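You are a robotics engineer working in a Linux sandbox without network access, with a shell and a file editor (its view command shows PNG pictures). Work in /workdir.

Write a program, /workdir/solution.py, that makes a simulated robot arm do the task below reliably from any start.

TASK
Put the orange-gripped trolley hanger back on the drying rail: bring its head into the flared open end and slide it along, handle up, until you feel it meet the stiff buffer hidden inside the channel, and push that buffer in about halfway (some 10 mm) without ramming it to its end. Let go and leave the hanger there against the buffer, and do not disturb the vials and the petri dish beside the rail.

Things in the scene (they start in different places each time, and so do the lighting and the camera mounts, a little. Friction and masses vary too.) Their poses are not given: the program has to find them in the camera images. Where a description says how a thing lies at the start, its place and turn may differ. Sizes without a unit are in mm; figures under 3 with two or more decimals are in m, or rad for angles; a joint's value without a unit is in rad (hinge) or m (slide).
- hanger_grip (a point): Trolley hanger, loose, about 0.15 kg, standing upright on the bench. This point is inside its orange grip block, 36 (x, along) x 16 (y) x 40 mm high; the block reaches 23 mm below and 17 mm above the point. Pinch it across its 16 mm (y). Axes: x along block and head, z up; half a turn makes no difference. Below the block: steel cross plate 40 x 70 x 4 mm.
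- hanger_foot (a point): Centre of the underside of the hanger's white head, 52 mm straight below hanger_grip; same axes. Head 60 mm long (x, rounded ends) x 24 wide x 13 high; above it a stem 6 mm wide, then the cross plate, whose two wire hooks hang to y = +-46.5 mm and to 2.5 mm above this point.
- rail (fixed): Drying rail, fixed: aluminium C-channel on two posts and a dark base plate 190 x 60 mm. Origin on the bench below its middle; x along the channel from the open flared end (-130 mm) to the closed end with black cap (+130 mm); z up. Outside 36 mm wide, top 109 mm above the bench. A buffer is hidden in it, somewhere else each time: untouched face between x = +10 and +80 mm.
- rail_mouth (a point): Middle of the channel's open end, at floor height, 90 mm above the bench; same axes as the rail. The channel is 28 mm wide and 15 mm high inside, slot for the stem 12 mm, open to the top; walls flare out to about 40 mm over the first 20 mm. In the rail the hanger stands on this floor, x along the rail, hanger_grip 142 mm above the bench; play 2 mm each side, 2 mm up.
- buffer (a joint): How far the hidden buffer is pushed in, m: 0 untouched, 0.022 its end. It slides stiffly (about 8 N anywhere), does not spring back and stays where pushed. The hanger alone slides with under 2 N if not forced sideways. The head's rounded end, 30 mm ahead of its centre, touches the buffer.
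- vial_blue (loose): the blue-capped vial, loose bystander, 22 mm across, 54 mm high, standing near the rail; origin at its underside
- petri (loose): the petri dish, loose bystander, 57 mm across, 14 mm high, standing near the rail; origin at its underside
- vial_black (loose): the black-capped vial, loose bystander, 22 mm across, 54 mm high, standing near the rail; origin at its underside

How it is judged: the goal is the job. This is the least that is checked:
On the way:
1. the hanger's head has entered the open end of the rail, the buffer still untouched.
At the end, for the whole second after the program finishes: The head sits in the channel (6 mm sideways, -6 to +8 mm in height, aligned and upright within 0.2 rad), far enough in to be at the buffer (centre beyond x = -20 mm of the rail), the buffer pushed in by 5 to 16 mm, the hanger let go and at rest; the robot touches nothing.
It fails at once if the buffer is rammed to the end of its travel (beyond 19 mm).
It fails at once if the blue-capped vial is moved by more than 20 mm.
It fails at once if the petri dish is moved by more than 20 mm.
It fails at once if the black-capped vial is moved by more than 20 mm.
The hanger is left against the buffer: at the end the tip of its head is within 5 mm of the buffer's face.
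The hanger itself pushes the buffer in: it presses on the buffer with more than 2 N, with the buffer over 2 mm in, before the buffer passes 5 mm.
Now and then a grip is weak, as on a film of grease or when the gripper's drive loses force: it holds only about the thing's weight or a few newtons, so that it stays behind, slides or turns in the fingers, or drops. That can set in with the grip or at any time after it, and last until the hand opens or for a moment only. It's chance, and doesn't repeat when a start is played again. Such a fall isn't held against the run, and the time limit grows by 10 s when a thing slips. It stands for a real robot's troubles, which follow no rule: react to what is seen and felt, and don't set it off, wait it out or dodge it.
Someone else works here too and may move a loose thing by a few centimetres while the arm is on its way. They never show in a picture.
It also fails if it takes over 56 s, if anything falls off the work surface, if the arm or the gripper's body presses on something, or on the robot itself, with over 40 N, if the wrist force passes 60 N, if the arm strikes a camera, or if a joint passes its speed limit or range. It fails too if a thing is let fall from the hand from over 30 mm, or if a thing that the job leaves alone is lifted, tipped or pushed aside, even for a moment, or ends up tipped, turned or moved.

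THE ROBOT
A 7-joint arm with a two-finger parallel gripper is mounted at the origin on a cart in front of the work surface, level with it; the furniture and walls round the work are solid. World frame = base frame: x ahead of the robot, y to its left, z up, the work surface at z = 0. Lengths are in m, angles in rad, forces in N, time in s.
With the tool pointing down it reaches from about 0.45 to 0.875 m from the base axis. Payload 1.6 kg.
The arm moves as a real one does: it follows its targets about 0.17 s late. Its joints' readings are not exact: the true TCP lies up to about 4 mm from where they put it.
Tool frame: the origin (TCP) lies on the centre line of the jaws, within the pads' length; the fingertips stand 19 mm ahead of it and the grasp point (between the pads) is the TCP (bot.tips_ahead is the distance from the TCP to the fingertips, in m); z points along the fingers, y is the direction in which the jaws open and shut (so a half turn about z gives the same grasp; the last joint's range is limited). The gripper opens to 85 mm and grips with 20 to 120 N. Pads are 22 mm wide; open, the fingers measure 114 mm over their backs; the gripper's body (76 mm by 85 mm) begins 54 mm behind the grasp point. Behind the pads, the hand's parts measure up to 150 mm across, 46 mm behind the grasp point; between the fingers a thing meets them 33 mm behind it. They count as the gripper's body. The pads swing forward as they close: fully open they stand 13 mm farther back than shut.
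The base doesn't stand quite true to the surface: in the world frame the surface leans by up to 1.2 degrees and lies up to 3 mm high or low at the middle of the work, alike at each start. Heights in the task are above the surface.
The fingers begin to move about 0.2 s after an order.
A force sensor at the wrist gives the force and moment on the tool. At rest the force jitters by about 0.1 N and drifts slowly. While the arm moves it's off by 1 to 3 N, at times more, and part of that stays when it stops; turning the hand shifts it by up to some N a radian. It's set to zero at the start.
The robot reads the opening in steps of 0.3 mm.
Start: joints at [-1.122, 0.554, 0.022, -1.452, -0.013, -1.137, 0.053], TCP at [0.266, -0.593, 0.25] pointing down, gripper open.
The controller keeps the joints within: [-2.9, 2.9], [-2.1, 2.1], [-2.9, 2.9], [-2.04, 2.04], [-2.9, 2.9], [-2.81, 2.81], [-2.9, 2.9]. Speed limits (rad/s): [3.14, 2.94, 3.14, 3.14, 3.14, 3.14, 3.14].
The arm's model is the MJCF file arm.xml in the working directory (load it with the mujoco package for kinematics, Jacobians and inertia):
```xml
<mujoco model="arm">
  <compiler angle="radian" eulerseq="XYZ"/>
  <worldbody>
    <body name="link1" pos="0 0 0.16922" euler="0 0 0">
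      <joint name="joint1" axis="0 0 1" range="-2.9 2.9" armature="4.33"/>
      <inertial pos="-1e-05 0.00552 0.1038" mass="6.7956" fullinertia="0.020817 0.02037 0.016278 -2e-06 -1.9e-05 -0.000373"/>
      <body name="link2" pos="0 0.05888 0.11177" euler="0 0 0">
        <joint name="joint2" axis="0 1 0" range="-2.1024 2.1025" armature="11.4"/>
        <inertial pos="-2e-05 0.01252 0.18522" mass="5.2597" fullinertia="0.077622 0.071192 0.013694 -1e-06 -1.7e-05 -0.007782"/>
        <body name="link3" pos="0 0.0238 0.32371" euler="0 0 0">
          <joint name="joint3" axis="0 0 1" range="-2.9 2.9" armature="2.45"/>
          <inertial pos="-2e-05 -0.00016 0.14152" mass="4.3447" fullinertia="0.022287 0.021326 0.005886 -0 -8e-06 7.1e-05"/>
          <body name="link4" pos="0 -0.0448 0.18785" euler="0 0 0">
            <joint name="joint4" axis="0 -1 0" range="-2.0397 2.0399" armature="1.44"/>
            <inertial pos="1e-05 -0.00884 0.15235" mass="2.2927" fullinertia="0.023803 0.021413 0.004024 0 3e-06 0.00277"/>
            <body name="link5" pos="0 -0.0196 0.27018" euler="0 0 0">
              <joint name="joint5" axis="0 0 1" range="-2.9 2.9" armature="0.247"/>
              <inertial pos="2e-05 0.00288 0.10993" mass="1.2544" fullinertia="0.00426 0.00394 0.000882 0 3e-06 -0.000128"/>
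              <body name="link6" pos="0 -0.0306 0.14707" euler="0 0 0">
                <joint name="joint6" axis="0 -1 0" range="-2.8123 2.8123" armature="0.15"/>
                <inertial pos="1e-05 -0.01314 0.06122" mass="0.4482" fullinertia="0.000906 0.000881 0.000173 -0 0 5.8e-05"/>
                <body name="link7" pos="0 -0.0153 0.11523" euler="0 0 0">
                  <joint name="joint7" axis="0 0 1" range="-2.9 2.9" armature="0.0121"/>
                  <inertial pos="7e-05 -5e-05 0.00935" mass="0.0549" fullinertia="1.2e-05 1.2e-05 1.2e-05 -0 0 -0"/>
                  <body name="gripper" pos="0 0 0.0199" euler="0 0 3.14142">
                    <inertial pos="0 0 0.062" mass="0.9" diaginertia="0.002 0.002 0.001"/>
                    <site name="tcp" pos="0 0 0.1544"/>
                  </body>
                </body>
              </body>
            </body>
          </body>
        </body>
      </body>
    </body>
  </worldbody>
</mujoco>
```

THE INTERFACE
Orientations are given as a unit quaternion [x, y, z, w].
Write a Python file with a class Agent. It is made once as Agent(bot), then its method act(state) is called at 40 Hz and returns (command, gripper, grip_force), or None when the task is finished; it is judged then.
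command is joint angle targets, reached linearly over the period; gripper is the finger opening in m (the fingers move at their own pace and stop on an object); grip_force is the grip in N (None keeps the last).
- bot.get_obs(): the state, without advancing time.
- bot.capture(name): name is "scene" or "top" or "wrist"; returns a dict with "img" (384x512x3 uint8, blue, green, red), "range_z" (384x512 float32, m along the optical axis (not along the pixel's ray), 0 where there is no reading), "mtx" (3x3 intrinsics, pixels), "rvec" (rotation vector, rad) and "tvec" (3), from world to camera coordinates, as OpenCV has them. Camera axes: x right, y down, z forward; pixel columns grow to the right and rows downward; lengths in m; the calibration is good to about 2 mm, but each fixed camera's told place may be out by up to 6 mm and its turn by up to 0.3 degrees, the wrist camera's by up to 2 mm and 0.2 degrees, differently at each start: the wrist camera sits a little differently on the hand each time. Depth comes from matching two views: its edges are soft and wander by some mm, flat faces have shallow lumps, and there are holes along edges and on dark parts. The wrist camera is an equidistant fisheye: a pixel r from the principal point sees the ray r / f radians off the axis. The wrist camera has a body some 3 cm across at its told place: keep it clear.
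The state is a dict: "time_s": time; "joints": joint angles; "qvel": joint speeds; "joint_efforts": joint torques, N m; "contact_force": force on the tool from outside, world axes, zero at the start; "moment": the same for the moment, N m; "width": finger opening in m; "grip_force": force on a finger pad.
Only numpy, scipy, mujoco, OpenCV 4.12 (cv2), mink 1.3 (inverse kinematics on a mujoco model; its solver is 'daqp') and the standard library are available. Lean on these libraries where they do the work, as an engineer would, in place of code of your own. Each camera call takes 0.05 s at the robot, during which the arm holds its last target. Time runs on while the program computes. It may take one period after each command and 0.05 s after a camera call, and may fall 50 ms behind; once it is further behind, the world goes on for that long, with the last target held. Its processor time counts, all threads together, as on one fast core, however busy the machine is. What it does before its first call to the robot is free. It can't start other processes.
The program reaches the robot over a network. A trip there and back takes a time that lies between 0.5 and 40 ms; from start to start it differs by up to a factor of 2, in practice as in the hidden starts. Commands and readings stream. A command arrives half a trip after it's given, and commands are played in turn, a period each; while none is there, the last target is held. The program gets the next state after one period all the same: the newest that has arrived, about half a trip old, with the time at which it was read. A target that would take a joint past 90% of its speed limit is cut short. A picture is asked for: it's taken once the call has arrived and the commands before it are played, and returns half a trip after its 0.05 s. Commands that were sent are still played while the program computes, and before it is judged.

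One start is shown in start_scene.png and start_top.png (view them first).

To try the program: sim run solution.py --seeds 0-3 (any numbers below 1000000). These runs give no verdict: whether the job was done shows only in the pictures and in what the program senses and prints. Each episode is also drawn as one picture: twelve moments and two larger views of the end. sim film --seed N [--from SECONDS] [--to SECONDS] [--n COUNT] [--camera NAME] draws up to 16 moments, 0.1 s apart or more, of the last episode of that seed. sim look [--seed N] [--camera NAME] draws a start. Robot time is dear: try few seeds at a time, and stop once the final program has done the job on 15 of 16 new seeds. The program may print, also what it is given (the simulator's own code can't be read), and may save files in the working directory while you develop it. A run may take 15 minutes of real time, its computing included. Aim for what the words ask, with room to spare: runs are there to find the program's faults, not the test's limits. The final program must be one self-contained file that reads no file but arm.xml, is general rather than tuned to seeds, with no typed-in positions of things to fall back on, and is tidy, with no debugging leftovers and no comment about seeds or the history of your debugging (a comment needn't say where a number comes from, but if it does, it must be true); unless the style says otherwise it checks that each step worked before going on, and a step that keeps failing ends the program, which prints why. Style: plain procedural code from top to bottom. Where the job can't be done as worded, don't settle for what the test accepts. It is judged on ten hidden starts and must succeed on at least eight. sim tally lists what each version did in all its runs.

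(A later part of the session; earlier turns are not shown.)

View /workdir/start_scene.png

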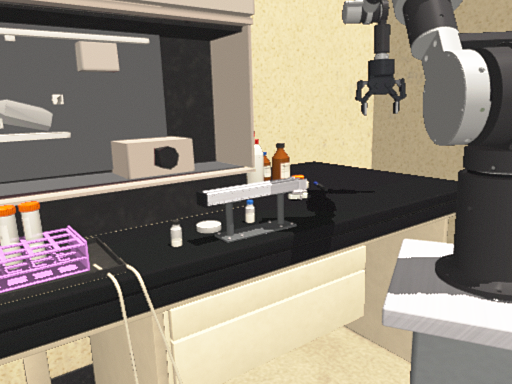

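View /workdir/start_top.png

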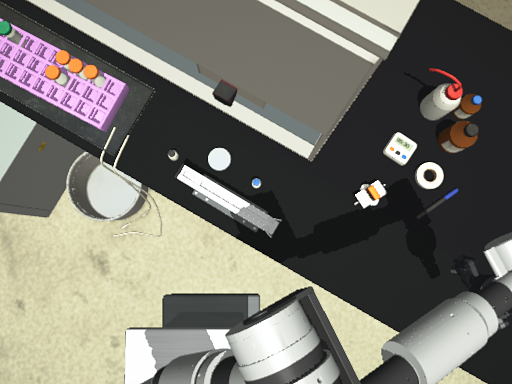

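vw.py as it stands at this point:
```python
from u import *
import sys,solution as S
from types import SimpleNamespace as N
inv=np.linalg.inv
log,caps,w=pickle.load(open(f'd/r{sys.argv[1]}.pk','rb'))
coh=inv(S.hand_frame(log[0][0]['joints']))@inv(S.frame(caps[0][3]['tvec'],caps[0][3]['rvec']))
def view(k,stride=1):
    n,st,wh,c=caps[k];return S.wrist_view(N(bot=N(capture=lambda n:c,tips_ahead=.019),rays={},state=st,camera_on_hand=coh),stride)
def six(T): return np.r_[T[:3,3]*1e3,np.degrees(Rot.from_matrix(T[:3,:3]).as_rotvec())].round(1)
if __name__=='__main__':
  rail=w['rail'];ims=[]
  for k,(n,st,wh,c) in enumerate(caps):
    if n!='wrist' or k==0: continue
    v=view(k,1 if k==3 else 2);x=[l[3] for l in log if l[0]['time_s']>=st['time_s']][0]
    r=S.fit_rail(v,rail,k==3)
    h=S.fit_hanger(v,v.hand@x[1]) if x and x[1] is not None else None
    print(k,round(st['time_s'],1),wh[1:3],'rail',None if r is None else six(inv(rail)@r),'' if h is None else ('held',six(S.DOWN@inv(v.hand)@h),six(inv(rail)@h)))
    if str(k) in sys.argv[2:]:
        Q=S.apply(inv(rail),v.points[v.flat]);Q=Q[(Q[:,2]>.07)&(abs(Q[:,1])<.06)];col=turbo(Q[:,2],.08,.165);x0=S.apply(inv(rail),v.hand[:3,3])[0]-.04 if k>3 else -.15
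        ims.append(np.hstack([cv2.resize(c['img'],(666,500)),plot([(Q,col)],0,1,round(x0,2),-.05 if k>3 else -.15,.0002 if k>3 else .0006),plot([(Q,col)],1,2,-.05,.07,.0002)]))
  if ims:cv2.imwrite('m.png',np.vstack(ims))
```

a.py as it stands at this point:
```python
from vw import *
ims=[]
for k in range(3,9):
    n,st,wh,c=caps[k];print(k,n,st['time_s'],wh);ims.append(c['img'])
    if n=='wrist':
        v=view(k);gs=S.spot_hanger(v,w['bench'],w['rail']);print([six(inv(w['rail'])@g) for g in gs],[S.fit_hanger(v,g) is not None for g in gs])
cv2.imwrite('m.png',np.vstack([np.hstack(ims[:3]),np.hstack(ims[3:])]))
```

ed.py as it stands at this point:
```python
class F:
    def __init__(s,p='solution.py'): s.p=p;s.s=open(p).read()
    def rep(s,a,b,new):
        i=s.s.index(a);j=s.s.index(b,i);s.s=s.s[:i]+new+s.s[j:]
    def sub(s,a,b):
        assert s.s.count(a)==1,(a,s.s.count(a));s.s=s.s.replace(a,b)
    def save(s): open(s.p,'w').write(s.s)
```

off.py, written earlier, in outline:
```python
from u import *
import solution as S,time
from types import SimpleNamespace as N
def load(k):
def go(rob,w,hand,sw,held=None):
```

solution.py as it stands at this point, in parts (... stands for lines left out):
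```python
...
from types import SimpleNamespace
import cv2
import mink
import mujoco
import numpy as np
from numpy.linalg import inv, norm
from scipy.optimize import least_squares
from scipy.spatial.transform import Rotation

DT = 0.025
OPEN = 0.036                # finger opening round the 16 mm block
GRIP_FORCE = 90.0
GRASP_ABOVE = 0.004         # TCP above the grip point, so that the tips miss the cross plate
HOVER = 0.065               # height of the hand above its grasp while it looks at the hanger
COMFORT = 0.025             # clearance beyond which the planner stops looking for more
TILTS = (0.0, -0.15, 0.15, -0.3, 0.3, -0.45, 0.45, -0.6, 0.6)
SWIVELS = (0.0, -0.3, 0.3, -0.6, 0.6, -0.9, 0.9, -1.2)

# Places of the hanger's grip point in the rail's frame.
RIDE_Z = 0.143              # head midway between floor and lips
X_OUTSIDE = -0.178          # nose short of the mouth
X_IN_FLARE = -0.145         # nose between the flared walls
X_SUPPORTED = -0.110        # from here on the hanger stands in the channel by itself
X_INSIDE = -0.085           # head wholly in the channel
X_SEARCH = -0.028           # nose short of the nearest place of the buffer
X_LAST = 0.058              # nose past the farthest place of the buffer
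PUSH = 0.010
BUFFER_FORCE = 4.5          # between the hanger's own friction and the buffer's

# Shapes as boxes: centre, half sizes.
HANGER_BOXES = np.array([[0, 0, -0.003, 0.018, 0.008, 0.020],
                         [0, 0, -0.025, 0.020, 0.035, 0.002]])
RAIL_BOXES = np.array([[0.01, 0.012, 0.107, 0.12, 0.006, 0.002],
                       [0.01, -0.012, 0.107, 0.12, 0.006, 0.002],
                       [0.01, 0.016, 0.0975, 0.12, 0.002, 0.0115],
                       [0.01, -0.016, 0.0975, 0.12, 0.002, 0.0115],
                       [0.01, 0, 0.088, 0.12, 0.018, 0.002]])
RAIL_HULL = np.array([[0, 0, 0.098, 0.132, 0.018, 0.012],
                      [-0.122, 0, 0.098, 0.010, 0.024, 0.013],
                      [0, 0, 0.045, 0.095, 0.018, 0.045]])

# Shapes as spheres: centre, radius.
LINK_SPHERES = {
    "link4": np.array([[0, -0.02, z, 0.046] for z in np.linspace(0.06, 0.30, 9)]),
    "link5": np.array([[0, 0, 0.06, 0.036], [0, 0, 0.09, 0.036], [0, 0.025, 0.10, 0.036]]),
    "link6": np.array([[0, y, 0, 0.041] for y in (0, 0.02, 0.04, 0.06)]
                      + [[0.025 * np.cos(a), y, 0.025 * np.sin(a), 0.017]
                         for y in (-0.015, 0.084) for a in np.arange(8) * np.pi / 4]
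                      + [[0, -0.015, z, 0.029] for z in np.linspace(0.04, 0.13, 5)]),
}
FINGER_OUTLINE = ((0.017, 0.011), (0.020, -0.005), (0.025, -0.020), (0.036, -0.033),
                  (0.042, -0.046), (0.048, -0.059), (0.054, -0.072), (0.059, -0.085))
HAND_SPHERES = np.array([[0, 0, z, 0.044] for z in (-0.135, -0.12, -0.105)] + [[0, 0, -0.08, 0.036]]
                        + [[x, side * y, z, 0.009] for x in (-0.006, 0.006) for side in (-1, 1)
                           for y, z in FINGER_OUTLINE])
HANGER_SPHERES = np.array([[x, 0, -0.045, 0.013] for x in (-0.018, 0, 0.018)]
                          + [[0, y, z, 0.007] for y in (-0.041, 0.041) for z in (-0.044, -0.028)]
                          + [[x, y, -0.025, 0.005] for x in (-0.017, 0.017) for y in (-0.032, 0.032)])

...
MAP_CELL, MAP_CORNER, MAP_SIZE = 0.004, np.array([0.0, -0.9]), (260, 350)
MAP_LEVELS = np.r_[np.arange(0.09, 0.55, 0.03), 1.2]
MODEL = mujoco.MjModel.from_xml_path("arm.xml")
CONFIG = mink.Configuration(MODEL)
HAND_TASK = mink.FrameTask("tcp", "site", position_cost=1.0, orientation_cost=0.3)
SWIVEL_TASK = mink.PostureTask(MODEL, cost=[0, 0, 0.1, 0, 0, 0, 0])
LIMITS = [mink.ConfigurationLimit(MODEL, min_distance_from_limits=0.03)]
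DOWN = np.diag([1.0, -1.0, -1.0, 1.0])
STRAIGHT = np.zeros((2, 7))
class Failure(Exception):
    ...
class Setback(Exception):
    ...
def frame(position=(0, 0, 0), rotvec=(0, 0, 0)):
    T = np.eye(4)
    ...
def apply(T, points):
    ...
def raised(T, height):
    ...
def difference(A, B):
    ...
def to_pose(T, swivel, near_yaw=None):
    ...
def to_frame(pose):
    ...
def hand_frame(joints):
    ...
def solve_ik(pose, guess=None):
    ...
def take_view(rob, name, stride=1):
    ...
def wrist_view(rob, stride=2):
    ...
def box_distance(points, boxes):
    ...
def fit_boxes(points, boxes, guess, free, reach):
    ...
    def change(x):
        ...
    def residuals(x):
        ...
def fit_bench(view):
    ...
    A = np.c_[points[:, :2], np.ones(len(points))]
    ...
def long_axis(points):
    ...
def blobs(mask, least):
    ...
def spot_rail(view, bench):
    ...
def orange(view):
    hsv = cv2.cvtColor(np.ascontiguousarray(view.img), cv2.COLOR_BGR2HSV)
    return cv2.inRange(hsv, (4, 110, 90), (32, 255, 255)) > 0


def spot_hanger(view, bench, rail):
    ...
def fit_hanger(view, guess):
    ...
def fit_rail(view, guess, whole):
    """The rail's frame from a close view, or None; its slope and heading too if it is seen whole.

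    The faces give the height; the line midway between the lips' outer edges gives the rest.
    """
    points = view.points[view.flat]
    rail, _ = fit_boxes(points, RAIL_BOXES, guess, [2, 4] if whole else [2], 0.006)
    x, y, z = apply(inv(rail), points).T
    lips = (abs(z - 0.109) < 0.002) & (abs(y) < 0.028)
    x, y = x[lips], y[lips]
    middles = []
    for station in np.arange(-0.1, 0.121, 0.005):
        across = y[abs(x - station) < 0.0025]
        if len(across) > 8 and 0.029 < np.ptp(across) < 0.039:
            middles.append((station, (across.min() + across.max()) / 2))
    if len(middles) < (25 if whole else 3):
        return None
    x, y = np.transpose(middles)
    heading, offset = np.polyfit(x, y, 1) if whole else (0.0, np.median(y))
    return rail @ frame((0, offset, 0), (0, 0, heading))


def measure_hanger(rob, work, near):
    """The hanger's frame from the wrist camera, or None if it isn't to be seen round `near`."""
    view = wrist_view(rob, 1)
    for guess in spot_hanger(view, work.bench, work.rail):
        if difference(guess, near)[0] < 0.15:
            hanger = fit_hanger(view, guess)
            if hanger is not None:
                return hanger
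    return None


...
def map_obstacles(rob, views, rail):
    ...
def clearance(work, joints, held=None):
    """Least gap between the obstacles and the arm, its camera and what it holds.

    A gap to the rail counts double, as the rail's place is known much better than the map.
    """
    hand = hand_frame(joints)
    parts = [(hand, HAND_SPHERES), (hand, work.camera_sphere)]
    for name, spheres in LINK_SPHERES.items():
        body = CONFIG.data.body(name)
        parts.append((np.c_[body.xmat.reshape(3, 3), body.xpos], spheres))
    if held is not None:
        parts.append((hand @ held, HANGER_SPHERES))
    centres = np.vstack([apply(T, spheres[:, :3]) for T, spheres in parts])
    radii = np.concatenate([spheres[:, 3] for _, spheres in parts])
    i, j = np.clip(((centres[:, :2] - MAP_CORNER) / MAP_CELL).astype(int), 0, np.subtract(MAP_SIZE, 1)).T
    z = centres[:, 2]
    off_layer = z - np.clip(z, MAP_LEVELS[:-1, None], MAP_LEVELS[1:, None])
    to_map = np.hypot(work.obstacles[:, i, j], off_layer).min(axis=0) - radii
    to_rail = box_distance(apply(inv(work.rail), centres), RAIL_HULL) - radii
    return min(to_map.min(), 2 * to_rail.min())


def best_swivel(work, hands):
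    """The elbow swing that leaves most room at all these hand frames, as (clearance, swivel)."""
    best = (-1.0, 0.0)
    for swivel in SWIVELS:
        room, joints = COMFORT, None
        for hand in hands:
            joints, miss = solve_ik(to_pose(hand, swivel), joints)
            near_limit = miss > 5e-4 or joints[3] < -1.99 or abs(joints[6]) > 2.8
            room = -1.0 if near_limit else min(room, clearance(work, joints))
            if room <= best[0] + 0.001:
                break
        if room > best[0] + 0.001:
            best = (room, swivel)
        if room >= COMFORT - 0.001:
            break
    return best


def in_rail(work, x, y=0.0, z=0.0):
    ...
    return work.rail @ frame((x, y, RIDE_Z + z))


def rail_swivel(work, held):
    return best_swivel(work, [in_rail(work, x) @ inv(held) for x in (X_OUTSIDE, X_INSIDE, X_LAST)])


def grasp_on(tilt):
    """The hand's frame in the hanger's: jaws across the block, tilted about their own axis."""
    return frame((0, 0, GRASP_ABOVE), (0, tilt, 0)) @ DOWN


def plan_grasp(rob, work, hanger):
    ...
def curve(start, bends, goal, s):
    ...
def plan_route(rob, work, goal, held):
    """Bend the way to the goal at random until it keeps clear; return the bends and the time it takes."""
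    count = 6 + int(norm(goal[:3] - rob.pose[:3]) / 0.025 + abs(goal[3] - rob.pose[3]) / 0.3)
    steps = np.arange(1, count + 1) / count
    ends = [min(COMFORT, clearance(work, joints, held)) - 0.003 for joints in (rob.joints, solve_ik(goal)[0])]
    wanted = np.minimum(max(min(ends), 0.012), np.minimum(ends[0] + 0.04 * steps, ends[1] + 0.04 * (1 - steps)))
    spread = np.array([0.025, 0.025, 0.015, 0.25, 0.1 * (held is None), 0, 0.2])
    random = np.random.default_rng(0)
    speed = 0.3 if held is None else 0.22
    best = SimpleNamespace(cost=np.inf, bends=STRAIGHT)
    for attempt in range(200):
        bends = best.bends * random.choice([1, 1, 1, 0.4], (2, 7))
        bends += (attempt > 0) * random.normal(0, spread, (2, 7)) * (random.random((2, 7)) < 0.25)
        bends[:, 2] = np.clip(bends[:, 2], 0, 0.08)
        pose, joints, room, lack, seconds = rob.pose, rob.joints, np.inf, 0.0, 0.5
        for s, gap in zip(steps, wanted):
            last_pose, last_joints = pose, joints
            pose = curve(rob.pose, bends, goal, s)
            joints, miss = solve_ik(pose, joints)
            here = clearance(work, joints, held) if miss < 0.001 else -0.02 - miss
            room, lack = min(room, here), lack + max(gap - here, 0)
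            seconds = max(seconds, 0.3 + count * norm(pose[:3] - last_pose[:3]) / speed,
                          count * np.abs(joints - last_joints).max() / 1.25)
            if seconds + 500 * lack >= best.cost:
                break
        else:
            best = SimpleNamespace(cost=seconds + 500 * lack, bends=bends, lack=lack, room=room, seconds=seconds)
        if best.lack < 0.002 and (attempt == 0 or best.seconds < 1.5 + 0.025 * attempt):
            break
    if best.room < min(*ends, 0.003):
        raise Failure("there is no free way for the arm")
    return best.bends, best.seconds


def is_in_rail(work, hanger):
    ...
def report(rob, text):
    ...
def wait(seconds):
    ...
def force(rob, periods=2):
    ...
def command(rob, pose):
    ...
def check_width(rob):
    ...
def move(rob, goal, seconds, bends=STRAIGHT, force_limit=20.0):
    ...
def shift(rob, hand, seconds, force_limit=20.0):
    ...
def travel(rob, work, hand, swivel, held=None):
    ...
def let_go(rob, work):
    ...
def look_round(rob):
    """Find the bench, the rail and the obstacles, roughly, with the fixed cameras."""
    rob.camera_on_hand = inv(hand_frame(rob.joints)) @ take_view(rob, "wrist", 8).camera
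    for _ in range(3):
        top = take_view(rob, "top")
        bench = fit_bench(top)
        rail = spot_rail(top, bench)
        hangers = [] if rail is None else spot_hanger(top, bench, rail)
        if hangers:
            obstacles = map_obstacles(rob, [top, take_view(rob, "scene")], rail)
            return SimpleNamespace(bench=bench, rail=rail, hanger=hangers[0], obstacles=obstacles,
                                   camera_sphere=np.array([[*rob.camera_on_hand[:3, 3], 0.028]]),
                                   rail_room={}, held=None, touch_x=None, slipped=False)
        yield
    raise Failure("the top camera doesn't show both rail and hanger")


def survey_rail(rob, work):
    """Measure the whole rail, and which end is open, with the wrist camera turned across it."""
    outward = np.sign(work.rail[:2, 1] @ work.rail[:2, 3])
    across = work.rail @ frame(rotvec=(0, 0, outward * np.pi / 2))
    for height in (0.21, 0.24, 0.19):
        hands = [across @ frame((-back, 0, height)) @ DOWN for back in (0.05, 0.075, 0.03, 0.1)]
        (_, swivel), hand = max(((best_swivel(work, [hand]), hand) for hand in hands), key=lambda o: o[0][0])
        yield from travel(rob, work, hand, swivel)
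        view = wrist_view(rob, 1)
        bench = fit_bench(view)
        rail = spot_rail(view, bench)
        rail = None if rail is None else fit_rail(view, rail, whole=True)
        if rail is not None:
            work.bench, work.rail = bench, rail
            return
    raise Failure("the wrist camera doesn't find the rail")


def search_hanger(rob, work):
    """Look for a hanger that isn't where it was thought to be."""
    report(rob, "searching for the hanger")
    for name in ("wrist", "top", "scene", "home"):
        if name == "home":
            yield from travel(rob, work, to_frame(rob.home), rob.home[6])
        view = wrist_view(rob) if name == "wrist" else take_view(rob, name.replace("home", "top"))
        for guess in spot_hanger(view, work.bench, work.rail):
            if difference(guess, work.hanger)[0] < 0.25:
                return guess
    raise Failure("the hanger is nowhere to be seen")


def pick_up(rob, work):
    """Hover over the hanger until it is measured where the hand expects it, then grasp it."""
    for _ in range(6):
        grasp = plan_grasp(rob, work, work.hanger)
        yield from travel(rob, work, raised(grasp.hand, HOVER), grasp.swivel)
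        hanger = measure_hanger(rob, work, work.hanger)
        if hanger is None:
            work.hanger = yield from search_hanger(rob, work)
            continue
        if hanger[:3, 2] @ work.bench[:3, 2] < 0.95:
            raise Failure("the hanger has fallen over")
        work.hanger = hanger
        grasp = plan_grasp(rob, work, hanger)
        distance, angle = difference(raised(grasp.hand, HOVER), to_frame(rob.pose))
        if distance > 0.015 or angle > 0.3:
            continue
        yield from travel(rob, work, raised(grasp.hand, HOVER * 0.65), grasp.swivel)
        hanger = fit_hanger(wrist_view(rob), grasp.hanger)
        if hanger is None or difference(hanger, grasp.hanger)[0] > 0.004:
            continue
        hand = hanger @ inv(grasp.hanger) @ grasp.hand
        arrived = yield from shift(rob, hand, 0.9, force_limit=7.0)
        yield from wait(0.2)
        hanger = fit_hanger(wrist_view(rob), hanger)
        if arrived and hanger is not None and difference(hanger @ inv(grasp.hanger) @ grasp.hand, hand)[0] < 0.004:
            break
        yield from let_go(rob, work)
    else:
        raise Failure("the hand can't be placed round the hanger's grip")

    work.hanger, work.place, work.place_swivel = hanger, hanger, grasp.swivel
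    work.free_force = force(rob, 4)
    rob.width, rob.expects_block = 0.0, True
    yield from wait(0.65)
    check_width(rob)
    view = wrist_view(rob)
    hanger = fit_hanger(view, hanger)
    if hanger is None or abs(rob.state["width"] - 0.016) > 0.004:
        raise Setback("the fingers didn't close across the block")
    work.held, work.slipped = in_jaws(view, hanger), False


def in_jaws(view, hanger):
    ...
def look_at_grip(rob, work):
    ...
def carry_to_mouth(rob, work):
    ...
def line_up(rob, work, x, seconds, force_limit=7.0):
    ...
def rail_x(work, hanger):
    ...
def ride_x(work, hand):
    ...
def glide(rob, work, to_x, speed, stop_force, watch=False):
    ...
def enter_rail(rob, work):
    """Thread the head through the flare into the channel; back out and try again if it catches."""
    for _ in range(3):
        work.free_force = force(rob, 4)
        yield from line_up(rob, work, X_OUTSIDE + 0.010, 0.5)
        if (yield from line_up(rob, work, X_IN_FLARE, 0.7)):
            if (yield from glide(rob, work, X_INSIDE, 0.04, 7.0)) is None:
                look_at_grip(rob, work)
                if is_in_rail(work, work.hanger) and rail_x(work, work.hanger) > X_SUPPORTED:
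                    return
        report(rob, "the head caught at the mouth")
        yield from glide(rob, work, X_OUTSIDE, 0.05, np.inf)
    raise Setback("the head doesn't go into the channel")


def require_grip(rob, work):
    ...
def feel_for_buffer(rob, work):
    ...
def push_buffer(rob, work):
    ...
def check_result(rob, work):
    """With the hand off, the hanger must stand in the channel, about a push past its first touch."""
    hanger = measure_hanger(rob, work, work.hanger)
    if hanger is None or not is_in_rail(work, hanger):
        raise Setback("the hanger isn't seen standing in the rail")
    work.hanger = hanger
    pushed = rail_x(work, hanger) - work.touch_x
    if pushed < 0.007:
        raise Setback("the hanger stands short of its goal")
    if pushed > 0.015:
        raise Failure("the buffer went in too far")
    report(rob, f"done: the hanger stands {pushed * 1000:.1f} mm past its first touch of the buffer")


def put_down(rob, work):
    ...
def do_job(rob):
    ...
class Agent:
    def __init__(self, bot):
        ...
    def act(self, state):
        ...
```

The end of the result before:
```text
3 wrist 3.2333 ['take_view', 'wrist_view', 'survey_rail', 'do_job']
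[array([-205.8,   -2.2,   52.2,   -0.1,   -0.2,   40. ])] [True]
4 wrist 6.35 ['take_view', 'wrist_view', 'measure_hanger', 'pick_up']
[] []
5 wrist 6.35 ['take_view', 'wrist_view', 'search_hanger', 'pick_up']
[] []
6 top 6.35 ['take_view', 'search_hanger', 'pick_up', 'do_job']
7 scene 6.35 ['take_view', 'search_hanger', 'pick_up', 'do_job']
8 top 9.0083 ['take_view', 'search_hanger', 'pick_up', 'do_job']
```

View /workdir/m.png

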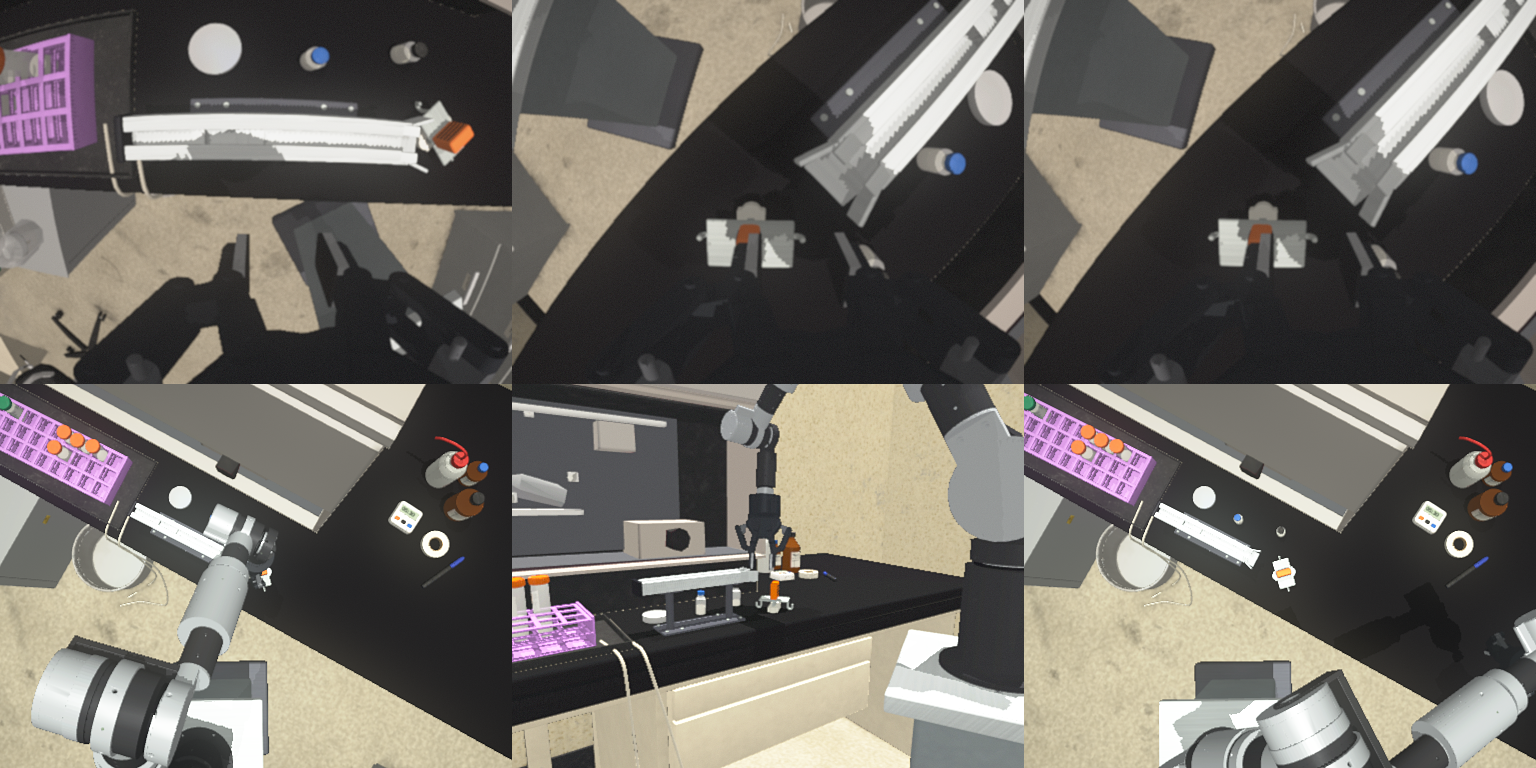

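```bash
cd /workdir; cat > a.py <<'E'
from vw import *
sets=[];ims=[]
for k,(n,st,wh,c) in enumerate(caps):
    if n=='wrist' and k>2:
        v=S.take_view(N(bot=N(capture=lambda n:c),rays={}),'wrist');hand=v.camera@inv(coh)
        Q=S.apply(inv(hand),v.points[v.flat]);sets.append((Q[(Q[:,2]<.02)&(abs(Q[:,0])<.03)],(0,255,0) if st['width']>.03 else (0,0,255)))
a=plot(sets,1,2,-.08,-.11,.0002,800)
for y,z in S.FINGER_OUTLINE:
    for s in(-1,1):cv2.circle(a,(int((s*y+.08)/.0002),int(800-(z+.11)/.0002)),45,(255,255,255))
b=plot(sets,0,2,-.08,-.11,.0002,800)
# orthophoto of the mouth at the walls' top
k=[i for i,c in enumerate(caps) if 'line_up' in c[2]][0];c=caps[k][3];v=view(k);r=S.fit_rail(v,w['rail'],False)
j,i=np.meshgrid(np.arange(800),np.arange(800));P=np.dstack([-.15+j*1e-4,.04-i*1e-4,0*j+.109]);C=S.apply(inv(v.camera)@r,P)
rr=np.hypot(C[...,0],C[...,1]);th=np.arctan2(rr,C[...,2])*c['mtx'][0,0]/rr
o=cv2.remap(c['img'],(C[...,0]*th+c['mtx'][0,2]).astype('f4'),(C[...,1]*th+c['mtx'][1,2]).astype('f4'),cv2.INTER_CUBIC);o[::100]=(0,255,0);o[:,::100]=(0,255,0)
cv2.imwrite('m.png',np.hstack([a,b[:,200:600],o]))
E
python a.py 15468
```

View /workdir/m.png

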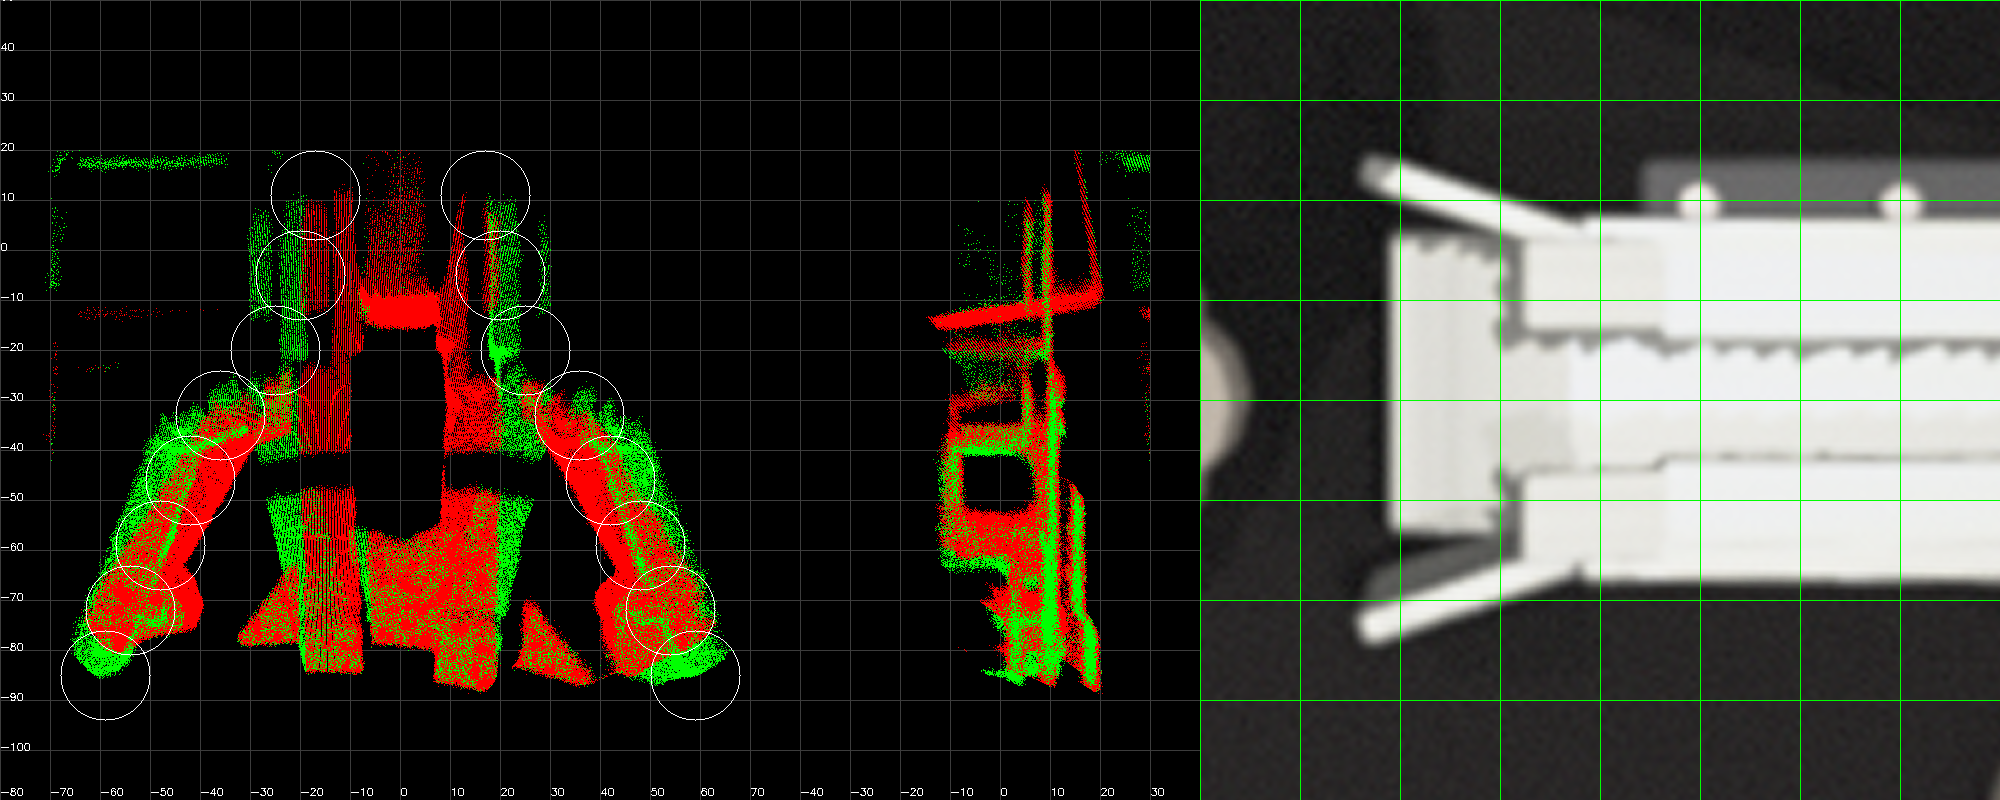

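```bash
cd /workdir; python - <<'E'
from ed import F
f=F()
f.sub("OPEN = 0.036 ","OPEN = 0.030 ")
f.sub("GRASP_ABOVE = 0.004         # TCP above the grip point, so that the tips miss the cross plate\n","")
f.sub("TILTS = (","RISES = (0.004, 0.011, 0.018)   # TCP above the grip point; the tips always miss the cross plate\nTILTS = (")
f.sub("PUSH = 0.010","PUSH = 0.0105")
f.sub("X_SEARCH = -0.028","X_SEARCH = -0.030")
f.sub("[-0.122, 0, 0.098, 0.010, 0.024, 0.013]","[-0.122, 0, 0.098, 0.011, 0.025, 0.012]")
f.rep("FINGER_OUTLINE =","HAND_SPHERES","""FINGER_OUTLINE = ((0.019, 0.010), (0.020, -0.004), (0.021, -0.018), (0.038, -0.035), (0.043, -0.043),
                  (0.047, -0.052), (0.050, -0.061), (0.054, -0.070), (0.057, -0.080))
""")
f.sub("""    heading, offset = np.polyfit(x, y, 1) if whole else (0.0, np.median(y))
    return rail @ frame((0, offset, 0), (0, 0, heading))""","""    if not whole:
        return rail @ frame((0, np.median(y), 0))
    heading, offset = np.polyfit(x, y, 1)
    return rail @ frame((np.mean(ends) - LIPS_MIDDLE, offset, 0), (0, 0, heading))""")
f.sub("""    x, y = x[lips], y[lips]
""","""    ends = np.percentile(x[(abs(z - 0.110) < 0.004) & (abs(y) < 0.016) & (abs(x) < 0.145)], [0.3, 99.7]) if whole else None
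    x, y = x[lips], y[lips]
""")
f.sub("# Shapes as spheres","LIPS_MIDDLE = 0.007         # the lips start inside the flare and end at the cap\n\n# Shapes as spheres")
f.sub("(4, 110, 90)","(4, 110, 60)")
f.rep("def measure_hanger","# ------",'''def find_hanger(view, work):
    """The hanger's frame from a wrist view, or None if it isn't to be seen near where it was."""
    guesses = spot_hanger(view, work.bench, work.rail)
    for blob in blobs(orange(view) & view.valid, 40):    # a block partly hidden by a finger
        offset = np.median(view.points[blob], axis=0) - work.hanger[:3, 3]
        guesses.append(frame(offset * (1, 1, 0)) @ work.hanger)
    for guess in guesses:
        if difference(guess, work.hanger)[0] < 0.15:
            hanger = fit_hanger(view, guess)
            if hanger is not None:
                return hanger
    return None


''')
f.s=f.s.replace("measure_hanger(rob, work, work.hanger)","find_hanger(wrist_view(rob, 1), work)")
f.sub("""            work.bench, work.rail = bench, rail
""","""            work.bench, work.rail = bench, rail
            hanger = find_hanger(view, work)
            if hanger is not None:
                work.hanger = hanger
""")
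f.rep("def grasp_on","def curve",'''def grasp_on(tilt, rise):
    """The hand's frame in the hanger's: jaws across the block, tilted about their own axis."""
    return frame((0, 0, rise), (0, tilt, 0)) @ DOWN


def plan_grasp(rob, work, hanger):
    """Choose the side, tilt, height and elbow swing of a grasp that has room here and in the rail."""
    sides = [hanger, hanger @ frame(rotvec=(0, 0, np.pi))]
    sides.sort(key=lambda side: -side[:3, 0] @ (work.rail + 0.5 * to_frame(rob.pose))[:3, 0])
    if is_in_rail(work, hanger):
        sides = [side for side in sides if side[:3, 0] @ work.rail[:3, 0] > 0]
    options = sorted((0.015 * abs(tilt) + 0.5 * (rise - RISES[0]), tilt, rise)
                     for tilt in TILTS for rise in work.rises)
    best = SimpleNamespace(score=-np.inf, room=-1.0)
    for penalty, tilt, rise in options:
        if best.score >= COMFORT - penalty - 0.001:
            break
        if tilt not in work.rail_room:
            work.rail_room[tilt] = rail_swivel(work, inv(grasp_on(tilt, RISES[0])))[0]
        for side in sides:
            hand = side @ grasp_on(tilt, rise)
            hands = [hand, raised(hand, HOVER / 2), raised(hand, 0.09)]
            room, swivel = best_swivel(work, hands, at_least=best.score + penalty)
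            room = min(room, work.rail_room[tilt])
            if room - penalty > best.score + 0.001:
                best = SimpleNamespace(score=room - penalty, room=room, hand=hand, hanger=side,
                                       rise=rise, swivel=swivel)
    if best.room < 0:
        raise Failure("there is no room for the hand to grasp the hanger")
    return best


''')
f.sub("def best_swivel(work, hands):","def best_swivel(work, hands, at_least=-1.0):")
f.sub("    best = (-1.0, 0.0)\n","    best = (max(at_least, -1.0), 0.0)\n")
f.rep("    for attempt in range(200):","        bends[:, 2]",'''    inward = np.r_[-goal[:2] / norm(goal[:2]), np.zeros(5)]
    for attempt in range(600):
        if attempt == 0:
            bends = STRAIGHT.copy()
        elif best.room < 0 and attempt % 2:
            bends = random.normal(0, 1.5 * spread, (2, 7)) + random.uniform(0, 0.12, (2, 1)) * inward
        else:
            bends = best.bends * random.choice([1, 1, 1, 0.4], (2, 7))
            bends += random.normal(0, spread, (2, 7)) * (random.random((2, 7)) < 0.25)
''')
f.sub("""        if best.lack < 0.002 and (attempt == 0 or best.seconds < 1.5 + 0.025 * attempt):
            break""","""        good = best.lack < 0.002 and (attempt == 0 or best.seconds < 1.5 + 0.025 * attempt)
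        if good or (attempt > 200 and best.room >= min(*ends, 0.008)):
            break""")
f.sub("""        arrived = yield from shift(rob, hand, 0.9, force_limit=7.0)
""","""        arrived = yield from shift(rob, hand, 0.9 if grasp.room > 0.018 else 2.0, force_limit=5.0)
        if not arrived:
            report(rob, "the hand met something on its way down")
            work.rises = [rise for rise in RISES if rise > grasp.rise] or RISES[-1:]
""")
f.sub("rail_room={}, held","rail_room={}, rises=RISES, held")
f.sub("    work.free_force = force(rob, 4)\n    rob.width","    work.rises, work.free_force = RISES, force(rob, 4)\n    rob.width")
f.sub('''    for name in ("wrist", "top", "scene", "home"):
        if name == "home":
            yield from travel(rob, work, to_frame(rob.home), rob.home[6])
        view = wrist_view(rob) if name == "wrist" else take_view(rob, name.replace("home", "top"))
        for guess in spot_hanger(view, work.bench, work.rail):
            if difference(guess, work.hanger)[0] < 0.25:
                return guess
''','''    higher = raised(to_frame(rob.pose), 0.07)
    for hand, swivel in ((higher, best_swivel(work, [higher])[1]), (to_frame(rob.home), rob.home[6])):
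        yield from travel(rob, work, hand, swivel)
        for name in ("wrist", "top"):
            view = wrist_view(rob, 1) if name == "wrist" else take_view(rob, name)
            for guess in spot_hanger(view, work.bench, work.rail):
                if difference(guess, work.hanger)[0] < 0.25:
                    return guess
''')
f.save()
E
cat > mc.py <<'E'
from off import *
import sys
from multiprocessing import Pool
a=np.radians(59);n=np.array([np.sin(a),-np.cos(a),0]);e=np.array([np.cos(a),np.sin(a),0])
def one(i):
    rg=np.random.default_rng(i);k=i%15;rob,w=load(k)
    if w.rail[1,0]<0:w.rail=w.rail@S.frame(rotvec=(0,0,np.pi))
    while 1:
        N_,E_=rg.uniform(.43,.69),rg.uniform(-.2,.15);p=N_*n+E_*e
        dc=np.hypot(max(.625-N_,0),max(.033-E_,0));p[2]=w.hanger[2,3]
        dr=S.box_distance(S.apply(np.linalg.inv(w.rail),p[None]*[1,1,0]+[0,0,.1]),S.RAIL_HULL)[0]
        if dc>.055 and dr>.053 and np.hypot(*p[:2])>.44 and (dc<.12 or dr<.08 or rg.random()<.15):break
    w.hanger=S.frame(p,(0,0,rg.uniform(0,6.3)));o=[];t=time.process_time()
    try:r=chain(rob,w,o);ok=1
    except S.Failure as x:r=f'{o} {x}';ok=0
    return ok,time.process_time()-t,f'{i} k{k} n{N_:.3f} e{E_:.3f} dc{dc:.3f} dr{dr:.3f} {r}'
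if __name__=='__main__':
    R=Pool(4).map(one,range(int(sys.argv[1])))
    print(sum(r[0] for r in R),len(R),np.percentile([r[1] for r in R],[50,90,100]))
    import re
    for ok,t,s in R:
        if not ok or t>5 or min(int(x) for x in re.findall(r'\[(-?\d+)mm',s))<4 or max(float(x) for x in re.findall(r'T([\d.]+)',s))>5.5:print(ok,round(t,1),s)
E
export OMP_NUM_THREADS=1 OPENBLAS_NUM_THREADS=1; python off.py; python mc.py 240
```

```text
0 0.24 [ 0.3446 -0.4222  0.0507] survey 25 0.0 [51mm T2.6 cpu0.0] grasp 25 sw0.0 tilt-0.0 cpu0.0 [67mm T2.0 cpu0.1] rail 25 0.0 [28mm T1.8 cpu0.0]
1 0.22 [ 0.4375 -0.377   0.0469] survey 25 0.0 [42mm T2.5 cpu0.0] grasp 25 sw0.0 tilt-0.0 cpu0.0 [23mm T2.4 cpu0.5] rail 25 0.0 [22mm T1.5 cpu0.0]
2 0.21 [ 0.5083 -0.3233  0.0536] survey 25 0.0 [62mm T2.4 cpu0.2] grasp 24 sw-0.6 tilt0.3 cpu0.1 [24mm T1.7 cpu0.3] rail 25 -0.3 [23mm T3.6 cpu0.3]
3 0.2 [ 0.4956 -0.2223  0.0515] survey 25 -0.3 [73mm T2.2 cpu0.0] grasp 25 sw0.0 tilt-0.0 cpu0.0 [35mm T1.0 cpu0.0] rail 25 -0.6 [17mm T4.9 cpu0.2]
4 0.2 [ 0.4877 -0.1318  0.0531] survey 25 0.0 [45mm T2.6 cpu0.0] grasp 25 sw0.0 tilt-0.2 cpu0.0 [24mm T2.3 cpu0.3] rail 25 0.0 [10mm T0.5 cpu0.0]
5 0.2 [ 0.3815 -0.2652  0.0557] survey 25 0.0 [55mm T2.1 cpu0.0] grasp 8 sw-0.6 tilt-0.0 cpu0.3 [33mm T1.0 cpu0.0] rail 25 0.0 [13mm T1.1 cpu0.0]
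6 0.2 [ 0.3121 -0.3614  0.045 ] survey 25 0.0 [63mm T2.6 cpu0.2] grasp 25 sw-0.3 tilt-0.0 cpu0.0 [28mm T3.0 cpu0.5] rail 25 -0.6 [28mm T1.5 cpu0.0]
7 0.21 [ 0.4573 -0.2852  0.056 ] survey 25 -0.6 [73mm T2.2 cpu0.0] grasp 25 sw0.0 tilt-0.0 cpu0.0 [30mm T1.2 cpu0.0] rail 25 -0.6 [28mm T0.7 cpu0.0]
8 0.2 [ 0.4441 -0.2802  0.0541] survey 25 -0.6 [74mm T2.0 cpu0.0] grasp 25 sw0.3 tilt-0.2 cpu0.0 [27mm T2.2 cpu0.3] rail 25 -0.3 [12mm T0.5 cpu0.0]
9 0.2 [ 0.5169 -0.4231  0.056 ] survey 25 0.0 [59mm T2.5 cpu0.3] grasp 25 sw0.9 tilt-0.2 cpu0.0 [28mm T3.4 cpu0.5] rail 25 -0.6 [23mm T2.1 cpu0.2]
10 0.21 [ 0.5098 -0.2371  0.047 ] survey 25 -0.6 [66mm T2.2 cpu0.0] grasp 25 sw-0.3 tilt0.2 cpu0.0 [31mm T2.6 cpu0.0] rail 25 -0.6 [28mm T3.7 cpu0.4]
11 0.21 [ 0.3744 -0.3006  0.0413] survey 25 -0.9 [75mm T2.1 cpu0.0] grasp 25 sw-0.9 tilt0.0 cpu0.0 [26mm T2.4 cpu0.0] rail 25 -0.6 [23mm T4.0 cpu0.5]
12 0.21 [ 0.5024 -0.3173  0.0503] survey 25 0.0 [39mm T2.1 cpu0.0] grasp 22 sw0.0 tilt0.5 cpu0.2 [25mm T2.6 cpu0.2] rail 22 0.0 [22mm T3.6 cpu0.6]
13 0.21 [ 0.4519 -0.4544  0.0485] survey 25 0.0 [63mm T2.7 cpu0.3] grasp 25 sw0.0 tilt-0.0 cpu0.0 [31mm T2.3 cpu0.3] rail 25 0.0 [22mm T2.0 cpu0.1]
14 0.2 [ 0.4061 -0.177   0.0595] survey 25 0.0 [43mm T2.2 cpu0.0] grasp 23 sw-0.9 tilt-0.2 cpu0.0 [28mm T2.5 cpu0.0] rail 25 0.0 [8mm T1.3 cpu0.0]
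235 240 [0.426  0.9636 1.9338]
0 0.3 1 k1 n0.563 e0.133 dc0.062 dr0.057 ['survey 25 0.0', '[42mm T2.5 cpu0.0]'] there is no room for the hand to grasp the hanger
1 1.9 57 k12 n0.608 e-0.036 dc0.071 dr0.101 survey 25 0.0 [39mm T2.1 cpu0.0] grasp 15 sw-0.9 tilt0.6 cpu0.3 [15mm T2.1 cpu0.3] rail 25 -0.3 [15mm T19.2 cpu1.3]
0 0.3 124 k4 n0.562 e0.032 dc0.063 dr0.160 ['survey 25 0.0', '[45mm T2.6 cpu0.0]'] there is no room for the hand to grasp the hanger
0 0.4 125 k5 n0.651 e-0.027 dc0.060 dr0.150 ['survey 25 0.0', '[55mm T2.1 cpu0.0]'] there is no room for the hand to grasp the hanger
0 0.4 135 k0 n0.666 e-0.024 dc0.057 dr0.252 ['survey 25 0.0', '[51mm T2.6 cpu0.0]'] there is no room for the hand to grasp the hanger
1 0.5 153 k3 n0.529 e0.132 dc0.096 dr0.057 survey 25 -0.3 [73mm T2.2 cpu0.0] grasp 25 sw0.0 tilt0.0 cpu0.0 [37mm T0.9 cpu0.0] rail 25 -0.6 [3mm T4.6 cpu0.5]
1 1.1 161 k11 n0.552 e0.053 dc0.073 dr0.087 survey 25 -0.9 [75mm T2.1 cpu0.0] grasp 25 sw-0.6 tilt-0.6 cpu0.2 [31mm T1.7 cpu0.1] rail 25 -0.6 [17mm T11.4 cpu0.7]
0 0.7 204 k9 n0.569 e0.084 dc0.056 dr0.127 ['survey 25 0.0', '[59mm T2.5 cpu0.4]'] there is no room for the hand to grasp the hanger
1 0.5 217 k7 n0.519 e0.117 dc0.106 dr0.058 survey 25 -0.6 [73mm T2.2 cpu0.0] grasp 11 sw0.0 tilt0.0 cpu0.3 [33mm T1.4 cpu0.0] rail 25 -0.6 [-19mm T4.3 cpu0.2]
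```

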